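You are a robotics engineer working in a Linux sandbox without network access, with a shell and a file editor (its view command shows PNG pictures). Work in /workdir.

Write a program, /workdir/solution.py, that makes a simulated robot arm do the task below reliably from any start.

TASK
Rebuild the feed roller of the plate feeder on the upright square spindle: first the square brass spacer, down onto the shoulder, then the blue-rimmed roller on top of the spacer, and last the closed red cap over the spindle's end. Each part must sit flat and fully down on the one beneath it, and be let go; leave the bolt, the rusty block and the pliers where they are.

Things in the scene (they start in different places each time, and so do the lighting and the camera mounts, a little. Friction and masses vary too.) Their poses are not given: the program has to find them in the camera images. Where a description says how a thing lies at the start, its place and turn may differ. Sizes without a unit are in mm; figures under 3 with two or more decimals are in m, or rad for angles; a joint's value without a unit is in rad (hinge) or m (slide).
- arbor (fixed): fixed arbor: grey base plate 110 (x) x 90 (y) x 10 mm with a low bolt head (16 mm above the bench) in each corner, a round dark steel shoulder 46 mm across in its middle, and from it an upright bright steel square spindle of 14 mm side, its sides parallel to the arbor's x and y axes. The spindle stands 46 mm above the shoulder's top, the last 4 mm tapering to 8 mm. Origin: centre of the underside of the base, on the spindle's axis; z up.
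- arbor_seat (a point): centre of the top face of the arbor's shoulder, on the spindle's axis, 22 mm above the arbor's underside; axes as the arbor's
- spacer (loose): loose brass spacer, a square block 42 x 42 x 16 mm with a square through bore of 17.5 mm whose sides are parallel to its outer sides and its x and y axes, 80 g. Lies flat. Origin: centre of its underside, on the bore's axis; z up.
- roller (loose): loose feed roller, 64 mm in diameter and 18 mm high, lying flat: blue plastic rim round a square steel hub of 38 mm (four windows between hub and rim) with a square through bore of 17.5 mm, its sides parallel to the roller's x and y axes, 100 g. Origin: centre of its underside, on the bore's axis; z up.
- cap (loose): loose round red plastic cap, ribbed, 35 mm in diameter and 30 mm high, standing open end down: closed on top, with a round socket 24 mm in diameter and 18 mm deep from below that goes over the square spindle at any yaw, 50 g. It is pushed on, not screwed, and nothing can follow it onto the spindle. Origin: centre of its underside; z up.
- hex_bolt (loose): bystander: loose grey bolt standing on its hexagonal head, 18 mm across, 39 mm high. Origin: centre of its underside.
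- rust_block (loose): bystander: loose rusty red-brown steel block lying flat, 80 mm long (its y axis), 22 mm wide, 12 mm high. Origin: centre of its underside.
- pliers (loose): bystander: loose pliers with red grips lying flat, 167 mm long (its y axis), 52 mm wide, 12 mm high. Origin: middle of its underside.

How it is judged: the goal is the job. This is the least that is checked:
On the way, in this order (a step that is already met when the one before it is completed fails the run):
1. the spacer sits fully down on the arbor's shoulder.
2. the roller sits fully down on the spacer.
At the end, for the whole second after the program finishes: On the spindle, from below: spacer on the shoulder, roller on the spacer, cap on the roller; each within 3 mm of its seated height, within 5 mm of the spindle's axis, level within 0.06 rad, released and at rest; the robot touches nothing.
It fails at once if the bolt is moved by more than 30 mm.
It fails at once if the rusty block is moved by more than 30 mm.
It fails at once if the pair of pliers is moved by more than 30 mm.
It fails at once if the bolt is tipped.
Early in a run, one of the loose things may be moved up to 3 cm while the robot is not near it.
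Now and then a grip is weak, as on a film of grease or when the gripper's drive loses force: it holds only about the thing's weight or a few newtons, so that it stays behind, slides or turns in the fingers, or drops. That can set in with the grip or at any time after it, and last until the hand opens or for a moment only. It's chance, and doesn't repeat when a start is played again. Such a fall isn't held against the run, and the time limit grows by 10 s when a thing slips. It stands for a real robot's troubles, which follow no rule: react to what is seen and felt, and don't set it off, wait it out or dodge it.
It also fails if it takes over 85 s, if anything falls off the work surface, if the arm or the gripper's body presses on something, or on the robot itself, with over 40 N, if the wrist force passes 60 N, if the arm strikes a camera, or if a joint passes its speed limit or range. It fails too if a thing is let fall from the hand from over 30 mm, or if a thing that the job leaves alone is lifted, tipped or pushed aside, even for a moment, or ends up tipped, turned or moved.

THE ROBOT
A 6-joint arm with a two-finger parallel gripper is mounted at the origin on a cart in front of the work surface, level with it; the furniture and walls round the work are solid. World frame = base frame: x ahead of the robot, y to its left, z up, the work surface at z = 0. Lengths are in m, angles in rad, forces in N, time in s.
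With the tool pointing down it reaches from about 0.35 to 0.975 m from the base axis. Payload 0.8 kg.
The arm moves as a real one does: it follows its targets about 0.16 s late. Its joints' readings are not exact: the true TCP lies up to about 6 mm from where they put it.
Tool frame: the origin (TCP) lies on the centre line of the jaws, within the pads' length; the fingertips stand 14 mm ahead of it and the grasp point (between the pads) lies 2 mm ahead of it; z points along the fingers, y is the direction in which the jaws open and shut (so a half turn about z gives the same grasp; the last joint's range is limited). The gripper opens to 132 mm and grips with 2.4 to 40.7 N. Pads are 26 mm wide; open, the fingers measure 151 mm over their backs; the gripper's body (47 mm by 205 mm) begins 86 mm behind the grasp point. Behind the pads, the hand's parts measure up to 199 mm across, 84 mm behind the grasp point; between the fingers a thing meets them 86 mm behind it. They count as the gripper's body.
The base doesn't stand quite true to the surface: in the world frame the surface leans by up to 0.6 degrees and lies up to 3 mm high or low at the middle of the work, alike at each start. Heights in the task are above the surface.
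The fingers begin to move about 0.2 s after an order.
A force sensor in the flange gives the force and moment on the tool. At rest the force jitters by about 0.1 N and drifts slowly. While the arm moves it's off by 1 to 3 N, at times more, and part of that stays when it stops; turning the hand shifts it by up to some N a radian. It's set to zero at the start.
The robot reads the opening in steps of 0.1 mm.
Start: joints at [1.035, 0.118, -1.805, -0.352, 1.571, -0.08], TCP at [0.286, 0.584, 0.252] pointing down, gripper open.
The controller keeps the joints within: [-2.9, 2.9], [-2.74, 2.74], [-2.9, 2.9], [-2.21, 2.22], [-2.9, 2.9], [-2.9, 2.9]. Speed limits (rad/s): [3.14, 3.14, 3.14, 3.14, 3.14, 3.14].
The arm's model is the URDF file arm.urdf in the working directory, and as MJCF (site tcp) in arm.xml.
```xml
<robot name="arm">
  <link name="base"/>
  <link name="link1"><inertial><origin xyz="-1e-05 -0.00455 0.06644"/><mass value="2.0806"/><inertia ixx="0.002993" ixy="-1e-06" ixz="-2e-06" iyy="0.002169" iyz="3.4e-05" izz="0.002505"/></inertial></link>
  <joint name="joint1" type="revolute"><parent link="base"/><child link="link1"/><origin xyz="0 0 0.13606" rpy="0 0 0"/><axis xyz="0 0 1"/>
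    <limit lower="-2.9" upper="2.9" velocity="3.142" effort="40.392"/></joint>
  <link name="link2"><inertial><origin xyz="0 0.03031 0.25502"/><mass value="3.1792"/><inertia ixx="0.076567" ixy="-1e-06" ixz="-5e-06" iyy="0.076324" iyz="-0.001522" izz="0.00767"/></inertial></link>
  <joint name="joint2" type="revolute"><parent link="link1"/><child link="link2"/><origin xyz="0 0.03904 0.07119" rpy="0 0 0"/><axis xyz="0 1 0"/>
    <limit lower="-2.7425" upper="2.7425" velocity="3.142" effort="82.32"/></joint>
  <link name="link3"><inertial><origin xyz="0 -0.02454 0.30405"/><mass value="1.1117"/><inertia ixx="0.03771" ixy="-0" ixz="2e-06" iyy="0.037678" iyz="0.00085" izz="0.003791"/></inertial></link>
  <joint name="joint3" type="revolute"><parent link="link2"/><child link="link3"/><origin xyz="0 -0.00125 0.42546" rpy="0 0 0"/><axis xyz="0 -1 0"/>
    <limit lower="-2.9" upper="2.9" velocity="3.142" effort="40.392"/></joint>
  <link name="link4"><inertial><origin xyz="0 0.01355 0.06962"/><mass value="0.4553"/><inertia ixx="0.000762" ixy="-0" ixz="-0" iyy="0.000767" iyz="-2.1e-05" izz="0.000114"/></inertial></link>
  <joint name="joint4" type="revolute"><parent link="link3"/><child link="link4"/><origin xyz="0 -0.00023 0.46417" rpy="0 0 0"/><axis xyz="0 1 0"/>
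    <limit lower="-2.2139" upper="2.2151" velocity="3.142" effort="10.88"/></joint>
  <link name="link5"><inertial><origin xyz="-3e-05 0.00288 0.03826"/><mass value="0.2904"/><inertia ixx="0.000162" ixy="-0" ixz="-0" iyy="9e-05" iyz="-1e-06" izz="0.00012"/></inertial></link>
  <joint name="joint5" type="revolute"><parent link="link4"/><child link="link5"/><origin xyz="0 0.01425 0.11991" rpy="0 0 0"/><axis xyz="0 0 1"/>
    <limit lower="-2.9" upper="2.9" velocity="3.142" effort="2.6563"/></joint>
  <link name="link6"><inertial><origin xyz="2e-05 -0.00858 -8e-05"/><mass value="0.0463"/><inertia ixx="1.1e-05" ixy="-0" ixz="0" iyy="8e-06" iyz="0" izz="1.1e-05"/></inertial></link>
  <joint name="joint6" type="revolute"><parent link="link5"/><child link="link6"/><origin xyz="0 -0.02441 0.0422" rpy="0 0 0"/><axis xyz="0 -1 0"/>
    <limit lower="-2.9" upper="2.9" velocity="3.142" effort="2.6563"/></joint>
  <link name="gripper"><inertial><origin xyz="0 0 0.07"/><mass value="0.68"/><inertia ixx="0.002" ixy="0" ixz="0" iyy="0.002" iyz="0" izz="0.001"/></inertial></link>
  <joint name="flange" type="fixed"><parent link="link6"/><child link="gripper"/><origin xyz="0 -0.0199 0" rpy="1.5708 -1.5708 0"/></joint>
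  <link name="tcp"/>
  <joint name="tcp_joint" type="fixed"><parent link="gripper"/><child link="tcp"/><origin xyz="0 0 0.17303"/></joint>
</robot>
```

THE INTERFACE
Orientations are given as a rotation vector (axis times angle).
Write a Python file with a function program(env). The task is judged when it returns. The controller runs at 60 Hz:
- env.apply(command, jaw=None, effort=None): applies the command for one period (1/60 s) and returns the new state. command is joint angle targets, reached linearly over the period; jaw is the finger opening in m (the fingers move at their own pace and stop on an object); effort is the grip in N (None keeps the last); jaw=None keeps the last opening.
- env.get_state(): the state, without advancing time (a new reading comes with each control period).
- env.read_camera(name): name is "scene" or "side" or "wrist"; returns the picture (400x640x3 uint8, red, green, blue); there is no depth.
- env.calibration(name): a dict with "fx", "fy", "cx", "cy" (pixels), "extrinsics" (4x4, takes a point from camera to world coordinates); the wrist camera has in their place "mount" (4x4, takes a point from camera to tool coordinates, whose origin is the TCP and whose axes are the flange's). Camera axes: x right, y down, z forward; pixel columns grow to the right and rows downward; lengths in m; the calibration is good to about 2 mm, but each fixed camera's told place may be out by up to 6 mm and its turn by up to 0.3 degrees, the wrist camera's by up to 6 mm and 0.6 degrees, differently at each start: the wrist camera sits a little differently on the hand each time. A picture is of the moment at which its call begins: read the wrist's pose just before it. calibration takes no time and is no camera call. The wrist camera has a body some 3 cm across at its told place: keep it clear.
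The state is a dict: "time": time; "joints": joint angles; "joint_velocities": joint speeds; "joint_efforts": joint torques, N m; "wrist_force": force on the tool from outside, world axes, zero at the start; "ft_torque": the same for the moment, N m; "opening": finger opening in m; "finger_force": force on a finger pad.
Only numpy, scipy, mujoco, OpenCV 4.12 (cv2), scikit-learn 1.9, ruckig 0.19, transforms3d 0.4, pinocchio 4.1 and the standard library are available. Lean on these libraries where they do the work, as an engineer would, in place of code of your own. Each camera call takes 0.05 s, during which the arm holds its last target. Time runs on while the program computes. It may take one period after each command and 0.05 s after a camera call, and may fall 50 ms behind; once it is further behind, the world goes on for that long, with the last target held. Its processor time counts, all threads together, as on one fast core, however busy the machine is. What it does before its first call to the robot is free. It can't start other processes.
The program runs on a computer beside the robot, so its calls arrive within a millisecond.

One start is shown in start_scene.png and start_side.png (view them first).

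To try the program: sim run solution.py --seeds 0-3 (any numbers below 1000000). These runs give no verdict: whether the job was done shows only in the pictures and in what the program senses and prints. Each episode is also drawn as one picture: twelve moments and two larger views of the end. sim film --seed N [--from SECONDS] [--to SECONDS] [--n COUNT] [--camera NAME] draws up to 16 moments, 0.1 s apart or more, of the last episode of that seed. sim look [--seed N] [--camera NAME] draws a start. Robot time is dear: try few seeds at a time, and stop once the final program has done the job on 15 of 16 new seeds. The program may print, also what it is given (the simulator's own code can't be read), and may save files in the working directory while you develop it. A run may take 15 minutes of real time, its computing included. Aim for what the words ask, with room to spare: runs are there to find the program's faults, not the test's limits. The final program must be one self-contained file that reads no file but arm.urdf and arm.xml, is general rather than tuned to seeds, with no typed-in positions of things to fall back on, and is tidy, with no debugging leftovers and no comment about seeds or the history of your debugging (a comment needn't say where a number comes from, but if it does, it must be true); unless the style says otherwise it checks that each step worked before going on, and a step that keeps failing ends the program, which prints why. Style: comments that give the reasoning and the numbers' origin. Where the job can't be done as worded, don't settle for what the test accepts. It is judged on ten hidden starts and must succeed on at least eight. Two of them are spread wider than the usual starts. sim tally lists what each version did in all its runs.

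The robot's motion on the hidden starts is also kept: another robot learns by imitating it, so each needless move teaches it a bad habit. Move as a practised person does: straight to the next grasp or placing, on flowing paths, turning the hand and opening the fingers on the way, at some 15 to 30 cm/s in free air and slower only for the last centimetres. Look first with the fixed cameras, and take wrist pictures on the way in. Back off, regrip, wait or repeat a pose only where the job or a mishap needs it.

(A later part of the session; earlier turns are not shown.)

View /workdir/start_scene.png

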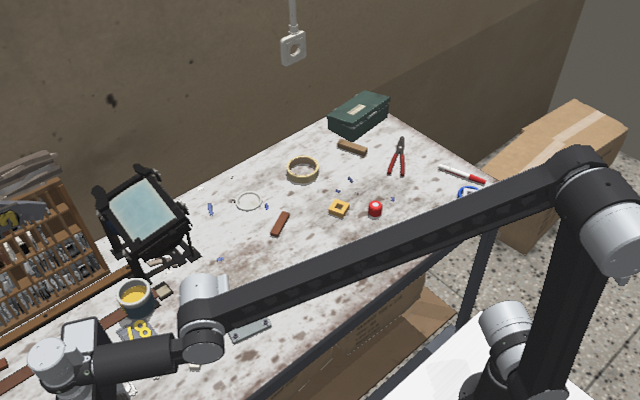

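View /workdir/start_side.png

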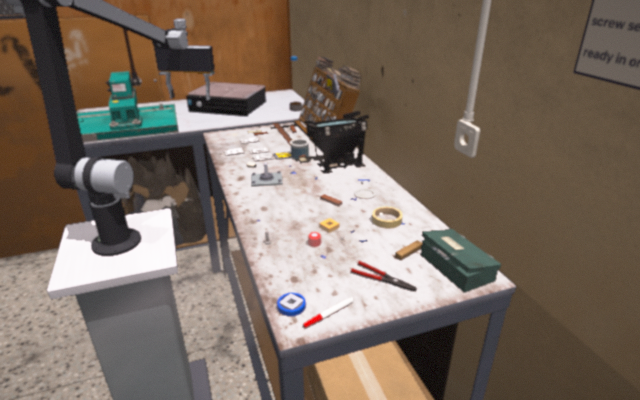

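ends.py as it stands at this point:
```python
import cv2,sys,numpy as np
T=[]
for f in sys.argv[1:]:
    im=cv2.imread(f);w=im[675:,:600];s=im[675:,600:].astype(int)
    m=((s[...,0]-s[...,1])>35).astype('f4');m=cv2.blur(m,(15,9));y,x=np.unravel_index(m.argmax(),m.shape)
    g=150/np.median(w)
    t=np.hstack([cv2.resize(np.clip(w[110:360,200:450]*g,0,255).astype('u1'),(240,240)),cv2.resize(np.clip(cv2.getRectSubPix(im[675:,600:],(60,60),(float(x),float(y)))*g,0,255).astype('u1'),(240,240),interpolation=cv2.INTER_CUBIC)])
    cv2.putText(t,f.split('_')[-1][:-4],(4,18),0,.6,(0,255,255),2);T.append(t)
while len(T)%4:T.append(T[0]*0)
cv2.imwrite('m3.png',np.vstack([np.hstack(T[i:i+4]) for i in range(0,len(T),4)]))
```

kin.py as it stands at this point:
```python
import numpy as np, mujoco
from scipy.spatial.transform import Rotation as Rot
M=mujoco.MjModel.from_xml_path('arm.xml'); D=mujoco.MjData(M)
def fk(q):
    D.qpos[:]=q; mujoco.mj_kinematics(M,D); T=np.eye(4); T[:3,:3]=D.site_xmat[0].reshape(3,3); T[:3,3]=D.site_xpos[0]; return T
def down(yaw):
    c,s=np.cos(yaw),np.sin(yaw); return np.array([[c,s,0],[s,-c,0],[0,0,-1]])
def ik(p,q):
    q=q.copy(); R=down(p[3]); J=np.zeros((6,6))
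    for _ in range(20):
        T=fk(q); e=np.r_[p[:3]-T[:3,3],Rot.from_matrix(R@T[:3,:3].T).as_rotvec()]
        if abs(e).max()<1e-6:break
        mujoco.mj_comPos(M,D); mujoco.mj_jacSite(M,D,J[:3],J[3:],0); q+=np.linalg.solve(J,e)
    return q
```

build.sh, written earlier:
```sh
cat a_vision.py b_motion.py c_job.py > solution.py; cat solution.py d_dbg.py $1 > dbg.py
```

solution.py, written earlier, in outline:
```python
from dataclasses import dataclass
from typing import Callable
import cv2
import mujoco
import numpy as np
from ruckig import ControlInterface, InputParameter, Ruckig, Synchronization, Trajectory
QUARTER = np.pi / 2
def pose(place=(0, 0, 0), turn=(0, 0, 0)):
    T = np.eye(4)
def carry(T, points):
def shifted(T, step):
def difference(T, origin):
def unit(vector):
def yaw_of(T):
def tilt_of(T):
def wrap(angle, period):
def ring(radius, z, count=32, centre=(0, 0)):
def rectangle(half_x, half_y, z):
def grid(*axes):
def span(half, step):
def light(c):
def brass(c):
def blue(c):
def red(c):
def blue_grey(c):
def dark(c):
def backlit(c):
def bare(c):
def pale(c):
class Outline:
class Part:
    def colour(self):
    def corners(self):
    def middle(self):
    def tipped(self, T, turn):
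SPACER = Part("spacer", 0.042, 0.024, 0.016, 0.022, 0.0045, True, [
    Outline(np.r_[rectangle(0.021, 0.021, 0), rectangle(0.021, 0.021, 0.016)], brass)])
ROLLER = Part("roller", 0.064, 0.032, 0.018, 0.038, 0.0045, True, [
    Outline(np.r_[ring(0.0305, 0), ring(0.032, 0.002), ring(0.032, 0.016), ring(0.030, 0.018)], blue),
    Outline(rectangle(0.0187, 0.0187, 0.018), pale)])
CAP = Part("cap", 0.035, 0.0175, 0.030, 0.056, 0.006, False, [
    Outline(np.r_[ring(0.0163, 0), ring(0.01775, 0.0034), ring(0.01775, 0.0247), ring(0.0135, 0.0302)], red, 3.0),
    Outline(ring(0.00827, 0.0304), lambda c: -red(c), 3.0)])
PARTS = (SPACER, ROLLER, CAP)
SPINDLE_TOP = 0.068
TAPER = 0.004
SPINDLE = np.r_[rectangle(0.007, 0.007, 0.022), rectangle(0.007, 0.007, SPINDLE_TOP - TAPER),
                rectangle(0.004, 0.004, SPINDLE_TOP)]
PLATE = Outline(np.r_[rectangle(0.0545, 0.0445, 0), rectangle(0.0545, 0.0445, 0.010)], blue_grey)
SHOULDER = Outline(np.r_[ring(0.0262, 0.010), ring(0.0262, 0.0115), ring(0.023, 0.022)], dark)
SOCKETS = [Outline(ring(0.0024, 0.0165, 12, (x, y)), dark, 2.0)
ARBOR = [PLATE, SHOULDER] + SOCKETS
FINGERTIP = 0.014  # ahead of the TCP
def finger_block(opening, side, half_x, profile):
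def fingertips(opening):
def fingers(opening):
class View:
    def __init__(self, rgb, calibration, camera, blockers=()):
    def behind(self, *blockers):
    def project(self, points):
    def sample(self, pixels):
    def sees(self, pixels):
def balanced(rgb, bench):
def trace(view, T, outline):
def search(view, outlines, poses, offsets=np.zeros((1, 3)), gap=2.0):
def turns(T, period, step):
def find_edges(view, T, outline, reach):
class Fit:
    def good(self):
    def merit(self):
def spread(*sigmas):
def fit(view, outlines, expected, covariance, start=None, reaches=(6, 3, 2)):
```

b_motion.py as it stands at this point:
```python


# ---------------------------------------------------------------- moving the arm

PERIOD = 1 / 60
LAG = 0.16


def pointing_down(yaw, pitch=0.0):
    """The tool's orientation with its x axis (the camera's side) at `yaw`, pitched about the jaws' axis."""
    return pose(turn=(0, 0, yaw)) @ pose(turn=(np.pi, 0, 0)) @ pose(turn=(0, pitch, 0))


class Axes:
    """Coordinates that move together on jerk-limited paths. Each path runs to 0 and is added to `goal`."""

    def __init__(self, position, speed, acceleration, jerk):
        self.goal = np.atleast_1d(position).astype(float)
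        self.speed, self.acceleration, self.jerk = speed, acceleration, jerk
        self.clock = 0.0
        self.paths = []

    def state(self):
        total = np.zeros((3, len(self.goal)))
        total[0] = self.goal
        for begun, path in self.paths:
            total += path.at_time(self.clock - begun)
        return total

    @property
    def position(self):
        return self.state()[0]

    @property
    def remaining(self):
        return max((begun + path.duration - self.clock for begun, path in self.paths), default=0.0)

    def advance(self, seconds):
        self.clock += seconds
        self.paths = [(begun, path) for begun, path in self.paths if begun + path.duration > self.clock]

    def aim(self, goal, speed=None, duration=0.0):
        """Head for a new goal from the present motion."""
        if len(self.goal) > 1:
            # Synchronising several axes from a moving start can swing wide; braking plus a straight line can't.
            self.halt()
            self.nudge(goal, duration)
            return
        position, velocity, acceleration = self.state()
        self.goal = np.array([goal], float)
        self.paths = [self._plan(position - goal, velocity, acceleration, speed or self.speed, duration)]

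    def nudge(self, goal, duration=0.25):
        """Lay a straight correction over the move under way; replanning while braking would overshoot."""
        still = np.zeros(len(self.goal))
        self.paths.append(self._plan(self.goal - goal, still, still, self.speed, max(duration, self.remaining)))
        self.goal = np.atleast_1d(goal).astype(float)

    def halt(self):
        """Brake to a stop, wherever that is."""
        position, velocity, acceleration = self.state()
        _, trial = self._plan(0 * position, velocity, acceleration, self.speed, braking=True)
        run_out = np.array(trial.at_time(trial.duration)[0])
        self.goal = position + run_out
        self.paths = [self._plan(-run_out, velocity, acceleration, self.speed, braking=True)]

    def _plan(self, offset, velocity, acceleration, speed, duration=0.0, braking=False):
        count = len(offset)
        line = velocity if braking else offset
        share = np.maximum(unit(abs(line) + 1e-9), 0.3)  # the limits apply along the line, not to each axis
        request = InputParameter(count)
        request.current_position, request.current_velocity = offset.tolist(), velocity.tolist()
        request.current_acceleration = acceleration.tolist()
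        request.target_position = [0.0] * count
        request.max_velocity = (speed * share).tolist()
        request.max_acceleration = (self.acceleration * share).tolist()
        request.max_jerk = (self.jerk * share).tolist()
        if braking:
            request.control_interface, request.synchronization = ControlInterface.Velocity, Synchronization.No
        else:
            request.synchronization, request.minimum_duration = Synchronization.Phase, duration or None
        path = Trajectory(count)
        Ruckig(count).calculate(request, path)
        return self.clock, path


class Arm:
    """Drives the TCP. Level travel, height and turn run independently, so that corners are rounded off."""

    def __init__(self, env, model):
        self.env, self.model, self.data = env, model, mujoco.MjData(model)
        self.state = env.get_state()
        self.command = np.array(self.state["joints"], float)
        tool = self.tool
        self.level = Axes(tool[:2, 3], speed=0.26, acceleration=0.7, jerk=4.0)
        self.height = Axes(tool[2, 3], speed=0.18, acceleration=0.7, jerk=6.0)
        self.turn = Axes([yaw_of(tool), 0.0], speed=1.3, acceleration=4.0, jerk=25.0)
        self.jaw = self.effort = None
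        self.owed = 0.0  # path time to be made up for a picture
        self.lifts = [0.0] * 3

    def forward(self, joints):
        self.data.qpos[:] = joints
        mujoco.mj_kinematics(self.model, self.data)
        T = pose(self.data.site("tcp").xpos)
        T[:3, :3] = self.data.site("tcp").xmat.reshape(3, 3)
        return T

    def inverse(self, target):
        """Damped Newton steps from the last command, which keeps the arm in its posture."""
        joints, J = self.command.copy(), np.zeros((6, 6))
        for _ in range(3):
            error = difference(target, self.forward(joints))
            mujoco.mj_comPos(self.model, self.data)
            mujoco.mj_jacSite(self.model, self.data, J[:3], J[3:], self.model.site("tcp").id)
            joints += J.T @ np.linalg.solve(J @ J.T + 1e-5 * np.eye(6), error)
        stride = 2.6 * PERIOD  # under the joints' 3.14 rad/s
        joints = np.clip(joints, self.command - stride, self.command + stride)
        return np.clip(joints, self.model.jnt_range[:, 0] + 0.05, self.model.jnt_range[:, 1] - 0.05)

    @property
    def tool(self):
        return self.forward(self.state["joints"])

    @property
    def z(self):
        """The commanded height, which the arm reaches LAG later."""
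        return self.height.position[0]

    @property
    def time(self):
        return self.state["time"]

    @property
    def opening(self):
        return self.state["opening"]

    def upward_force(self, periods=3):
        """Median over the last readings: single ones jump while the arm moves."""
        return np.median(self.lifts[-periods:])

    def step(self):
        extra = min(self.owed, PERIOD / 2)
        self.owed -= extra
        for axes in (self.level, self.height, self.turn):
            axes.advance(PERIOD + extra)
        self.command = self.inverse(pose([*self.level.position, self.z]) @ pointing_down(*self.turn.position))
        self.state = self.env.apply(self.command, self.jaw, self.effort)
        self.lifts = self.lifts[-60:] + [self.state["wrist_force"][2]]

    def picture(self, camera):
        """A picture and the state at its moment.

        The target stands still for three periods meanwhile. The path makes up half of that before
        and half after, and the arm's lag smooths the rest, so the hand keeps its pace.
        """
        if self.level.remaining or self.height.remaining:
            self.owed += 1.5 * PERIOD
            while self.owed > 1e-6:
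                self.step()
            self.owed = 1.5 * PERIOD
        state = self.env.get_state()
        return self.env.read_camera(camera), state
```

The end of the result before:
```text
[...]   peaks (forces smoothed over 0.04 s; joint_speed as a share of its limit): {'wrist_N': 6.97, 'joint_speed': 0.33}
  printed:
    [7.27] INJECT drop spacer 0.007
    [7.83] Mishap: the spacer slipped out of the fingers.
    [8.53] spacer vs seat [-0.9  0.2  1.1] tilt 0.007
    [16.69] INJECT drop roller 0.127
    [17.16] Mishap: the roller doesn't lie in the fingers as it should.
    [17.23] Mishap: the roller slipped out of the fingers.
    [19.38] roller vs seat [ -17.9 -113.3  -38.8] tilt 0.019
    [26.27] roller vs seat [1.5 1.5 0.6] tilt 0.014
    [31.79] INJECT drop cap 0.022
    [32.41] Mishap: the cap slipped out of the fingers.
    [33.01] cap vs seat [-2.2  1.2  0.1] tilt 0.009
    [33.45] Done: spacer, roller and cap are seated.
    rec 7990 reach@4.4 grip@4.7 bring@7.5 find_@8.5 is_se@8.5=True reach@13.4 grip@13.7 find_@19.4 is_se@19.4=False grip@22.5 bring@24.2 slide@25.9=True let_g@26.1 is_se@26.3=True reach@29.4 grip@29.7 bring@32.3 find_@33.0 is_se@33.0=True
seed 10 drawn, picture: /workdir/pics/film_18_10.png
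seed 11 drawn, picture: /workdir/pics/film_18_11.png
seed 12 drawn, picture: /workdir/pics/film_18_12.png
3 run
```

```bash
cd /workdir; python - <<'E'
s=open('b_motion.py').read()
s=s.replace('''        if len(self.goal) > 1:
            # Synchronising several axes from a moving start can swing wide; braking plus a straight line can't.''','''        if duration or len(self.goal) > 1:
            # A path stretched in time from a moving start can swing wide; braking plus a straight line can't.''').replace("speed or self.speed, duration)]","speed or self.speed)]")
open('b_motion.py','w').write(s)
E
sh build.sh; python show.py 0885 p 22 27.3; python show.py 0885 f 22.4 27.3 | sed 's/sd \[.*\] ag/ag/' | awk '$(NF-2)>0.55'; python show.py 0885 l 22.2 27.3 | awk 'NR%4==0'; python ends.py pics/film_13_* pics/film_14_* pics/film_18_*
```

View /workdir/m1.png

View /workdir/m3.png

```text
26.15 best_fit    pic26 [581.6 182.1  37. ] axis [-6.5 37. ] yaw -30.6 ag 0.59 n 78
26.15 best_fit    pic26 [581.3 181.8  36.2] axis [55.   4.7] yaw -31.6 ag 0.66 n 91
26.15 best_fit    pic26 [582.4 182.   37.5] axis [36.6  4.5] yaw -31.6 ag 0.67 n 91
26.15 best_fit    pic26 [581.5 181.9  36.5] axis [52.4  5.4] yaw -32.0 ag 0.68 n 92
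26.15 best_fit    pic26 [581.9 182.   37. ] axis [47.   3.1] yaw -31.8 ag 0.66 n 91
27.17 best_fit    pic27 [581.7 184.   40. ] axis [18.2  1. ] yaw -31.8 ag 0.99 n 132
27.17 best_fit    pic27 [593.  186.4  51.5] axis [-953.6 -207.8] yaw 11.6 ag 0.62 n 45
27.17 best_fit    pic27 [581.8 184.   40.3] axis [19.9  1.7] yaw -31.9 ag 0.99 n 131
27.17 best_fit    pic27 [581.8 184.   40.5] axis [29.   7.6] yaw -31.8 ag 0.97 n 127
27.17 best_fit    pic27 [589.3 182.9  50.5] axis [-911.7  146. ] yaw -9.4 ag 0.58 n 40
27.17 best_fit    pic27 [581.9 184.   40.4] axis [19.6  1.7] yaw -31.9 ag 0.99 n 131
27.17 best_fit    pic27 [581.8 184.   40.3] axis [24.4  1.9] yaw -31.9 ag 0.99 n 131
27.17 best_fit    pic27 [591.3 188.4  53.5] axis [-813. -399.] yaw 26.8 ag 0.72 n 51
22.43 [584.  185.9  93.5] [584.7 186.   99.2] [-1.2  0.4 -0.7] [-4.5  2.3  1.3] 59.2 0.0
22.62 [577.7 185.4  92.3] [588.1 186.8  97.8] [-1.2  0.3  0.2] [-4.2 -1.8  1.4] 56.1 0.0
22.82 [577.1 185.4 103.7] [580.3 186.   94. ] [-1.6  0.3 -1. ] [-5.8  7.   2.1] 78.4 0.0
23.02 [577.1 185.4 104.5] [579.3 186.  103.4] [-2.8  0.6 -0.5] [-4.5  6.8  1.5] 81.9 0.0
23.23 [577.1 185.4 104.5] [571.3 184.1  98.6] [-2.4  0.3 -1.2] [-7.2  8.   1.7] 82.1 0.0
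23.43 [577.1 185.4 104.5] [573.8 184.9 103.8] [-1.8  0.9 -0.9] [-3.7  3.1  1.8] 82.1 0.0
23.85 [575.7 186.1 104.5] [576.5 185.7 104.6] [-1.8  0.6 -0.6] [-3.6  1.4  1. ] 82.1 0.0
24.05 [557.7 195.9 104.5] [575.9 186.4 104.9] [-0.6  0.6 -0.8] [-3.3 -4.   1.2] 82.1 0.0
24.25 [520.8 216.2 104.5] [550.7 200.3 104.3] [-1.9  0.3 -1.2] [7.3 2.7 0.9] 82.1 0.0
24.45 [488.9 233.7 104.5] [511.5 226.3 104.9] [-1.6  1.4  0.5] [-5.4  1.9  1.8] 82.1 0.0
24.65 [479.1 239.1 104.5] [486.2 237.1 104.8] [-2.7  0.2 -0.3] [-5.6  4.5  1.3] 82.1 0.0
25.17 [482.4 238.  104.5] [479.  239.4 104.6] [-1.3  0.2 -0.6] [-4.2  2.   1.3] 82.1 0.0
25.37 [507.2 229.6 104.5] [483.  236.4 102.7] [-3.5  0.5 -1.4] [-2.9  8.7  0.9] 82.1 0.0
25.57 [553.3 214.1 104.5] [517.4 226.4 104.8] [-2.3  0.8 -0.1] [-3.8  2.5  1.9] 82.1 0.0
25.77 [602.  197.7 104.5] [563.9 210.6 104.6] [-1.6  1.6 -0.4] [-3.4  2.2  1.3] 82.1 0.0
25.97 [636.4 186.1 104.5] [610.  194.2 104.6] [-1.9  0.6 -0.5] [-3.8 -2.   1.2] 82.1 0.0
26.90 [645.9 182.9 104.5] [646.  182.1 104.5] [-1.6  0.5 -0.2] [-4.3  1.5  1.6] 82.1 0.0
27.10 [636.7 182.8 104.5] [645.8 183.  104.5] [-1.5  0.7 -0.5] [-3.9  2.   1.9] 82.1 0.0
```

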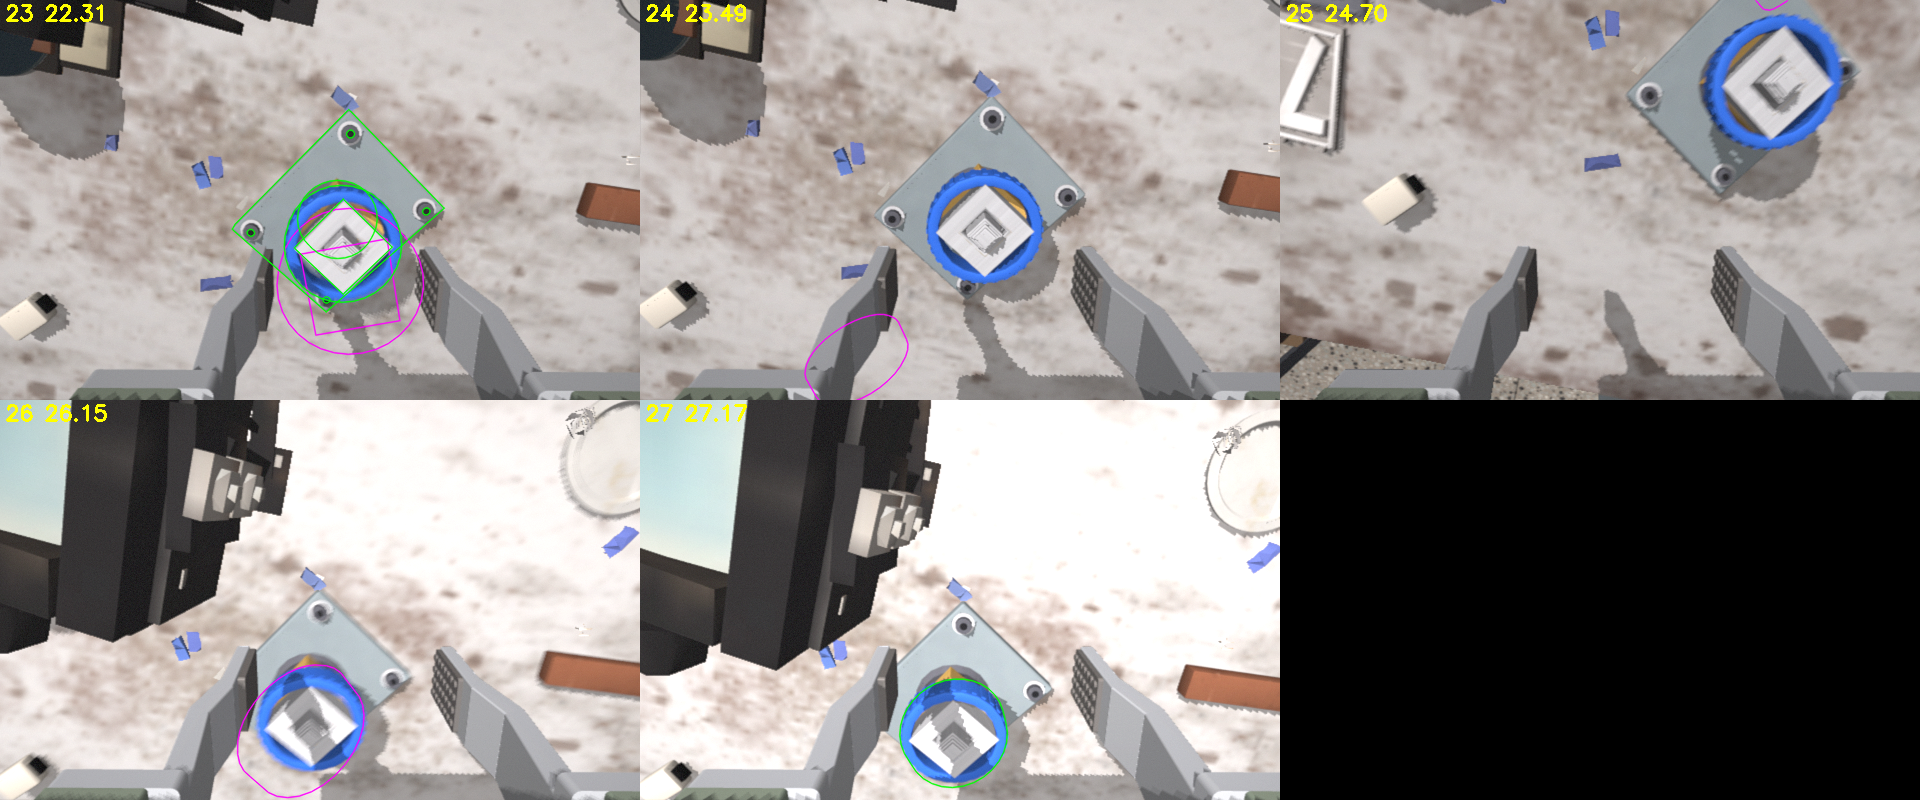

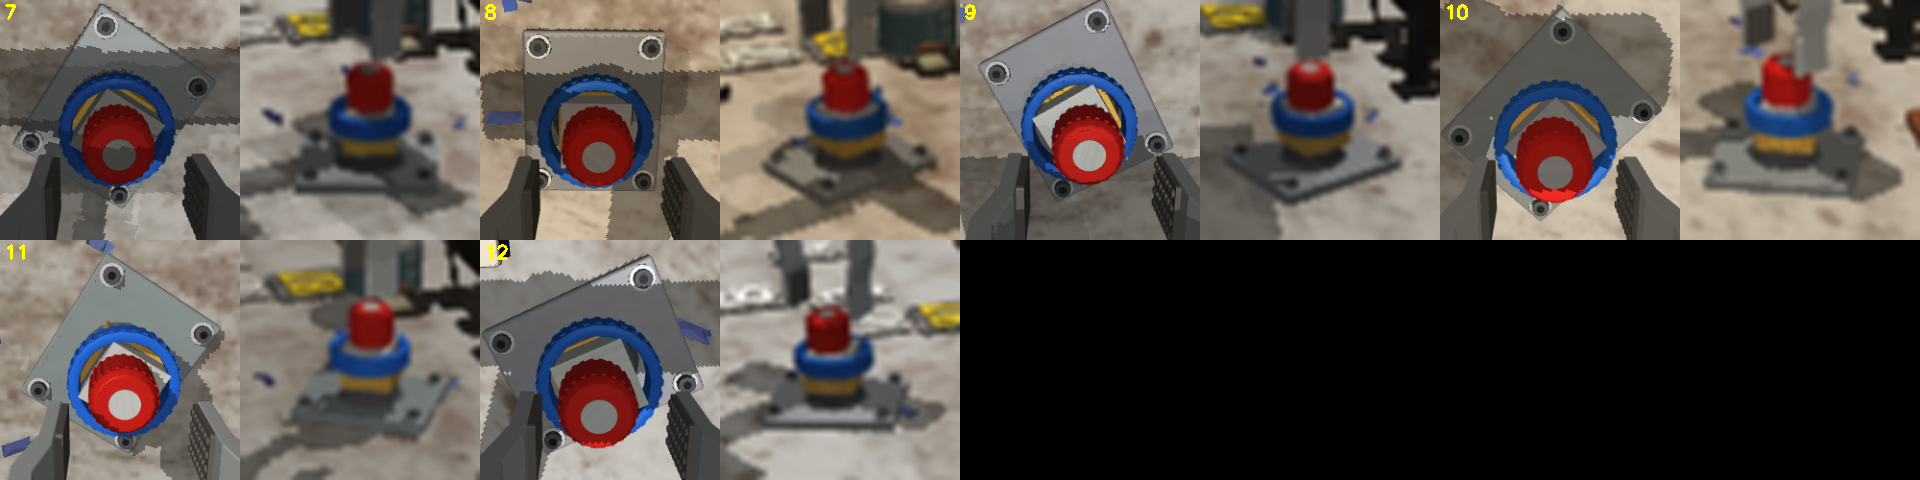

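```bash
cd /workdir; export OMP_NUM_THREADS=1; cat > t10.py <<'E'
import pickle,glob
from solution import *
from kin import fk
P=grid(np.arange(.6,.92,.005),np.arange(.15,.5,.005),np.arange(.02,.26,.01));votes=np.zeros(len(P));n=0
for t in('0885','4968','7988','7990'):
    r=pickle.load(open('data/r%s.pkl'%t,'rb'));hand=[f for f in r['fits'] if 'hand' in f['who']][0]['pose']
    for name,st,im in r['pics']:
        if name!='wrist':continue
        cal=r['cal_wrist'];tool=fk(st['joints']);v=View(balanced(im,im[::12,::12]),cal,tool@np.linalg.inv(hand)@cal['mount'],[carry(tool,h) for h in fingers(st['opening'])])
        uv=v.project(P).reshape(-1,64,2);c=v.sample(uv);votes+=((light(c)>430)&(abs(c[...,1]-c[...,0])<12)&v.sees(uv)).ravel()
for f in glob.glob('data/p0*'):
    d=pickle.load(open(f,'rb'))
    for name in('side','scene'):
        v=View(d[name].astype('f4'),d['cal_'+name],d['cal_'+name]['extrinsics']);c=v.sample(v.project(P).reshape(-1,64,2));votes+=((light(c)>190)&(c[...,0]>=c[...,1]-3)).ravel()
Q=P[votes<2]
for z in np.arange(.04,.26,.02):
    q=Q[abs(Q[:,2]-z)<.001];print('%.2f'%z,' '.join('%.2f:%s'%(y,'%.3f'%q[abs(q[:,1]-y)<.011,0].min() if (abs(q[:,1]-y)<.011).any() else '  -  ') for y in np.arange(.2,.46,.02)))
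A=np.load('data/A.npy')[:,3];print(A[np.argsort(np.linalg.norm(A-[.7,.3,0],axis=1))[:6]])
d=pickle.load(open(sorted(glob.glob('data/p0*'))[0],'rb'));ims=[]
for name in('side','scene'):
    v=View(d[name],d['cal_'+name],d['cal_'+name]['extrinsics']);w=50 if name=='side' else 100;c=v.project(np.array([.76,.3,.08])).astype(int)-w;k=450/w
    z=(255*(cv2.resize(d[name][c[1]:c[1]+2*w,c[0]:c[0]+2*w],None,fx=k,fy=k,interpolation=cv2.INTER_CUBIC)/255)**.6).astype('u1')
    for h,col in((0,(0,255,0)),(.12,(255,0,0))): cv2.polylines(z,[((v.project(rectangle(.095,.07,h)+[.785,.3,0])-c+.5)*k).astype('i4')],True,col)
    ims.append(z)
cv2.imwrite('m1.png',np.hstack(ims)[...,::-1])
E
python t10.py
```

View /workdir/m1.png

```text
Traceback (most recent call last):
  File "/workdir/t10.py", line 10, in <module>
    uv=v.project(P).reshape(-1,64,2);c=v.sample(uv);votes+=((light(c)>430)&(abs(c[...,1]-c[...,0])<12)&v.sees(uv)).ravel()
ValueError: cannot reshape array of size 218400 into shape (64,2)
```

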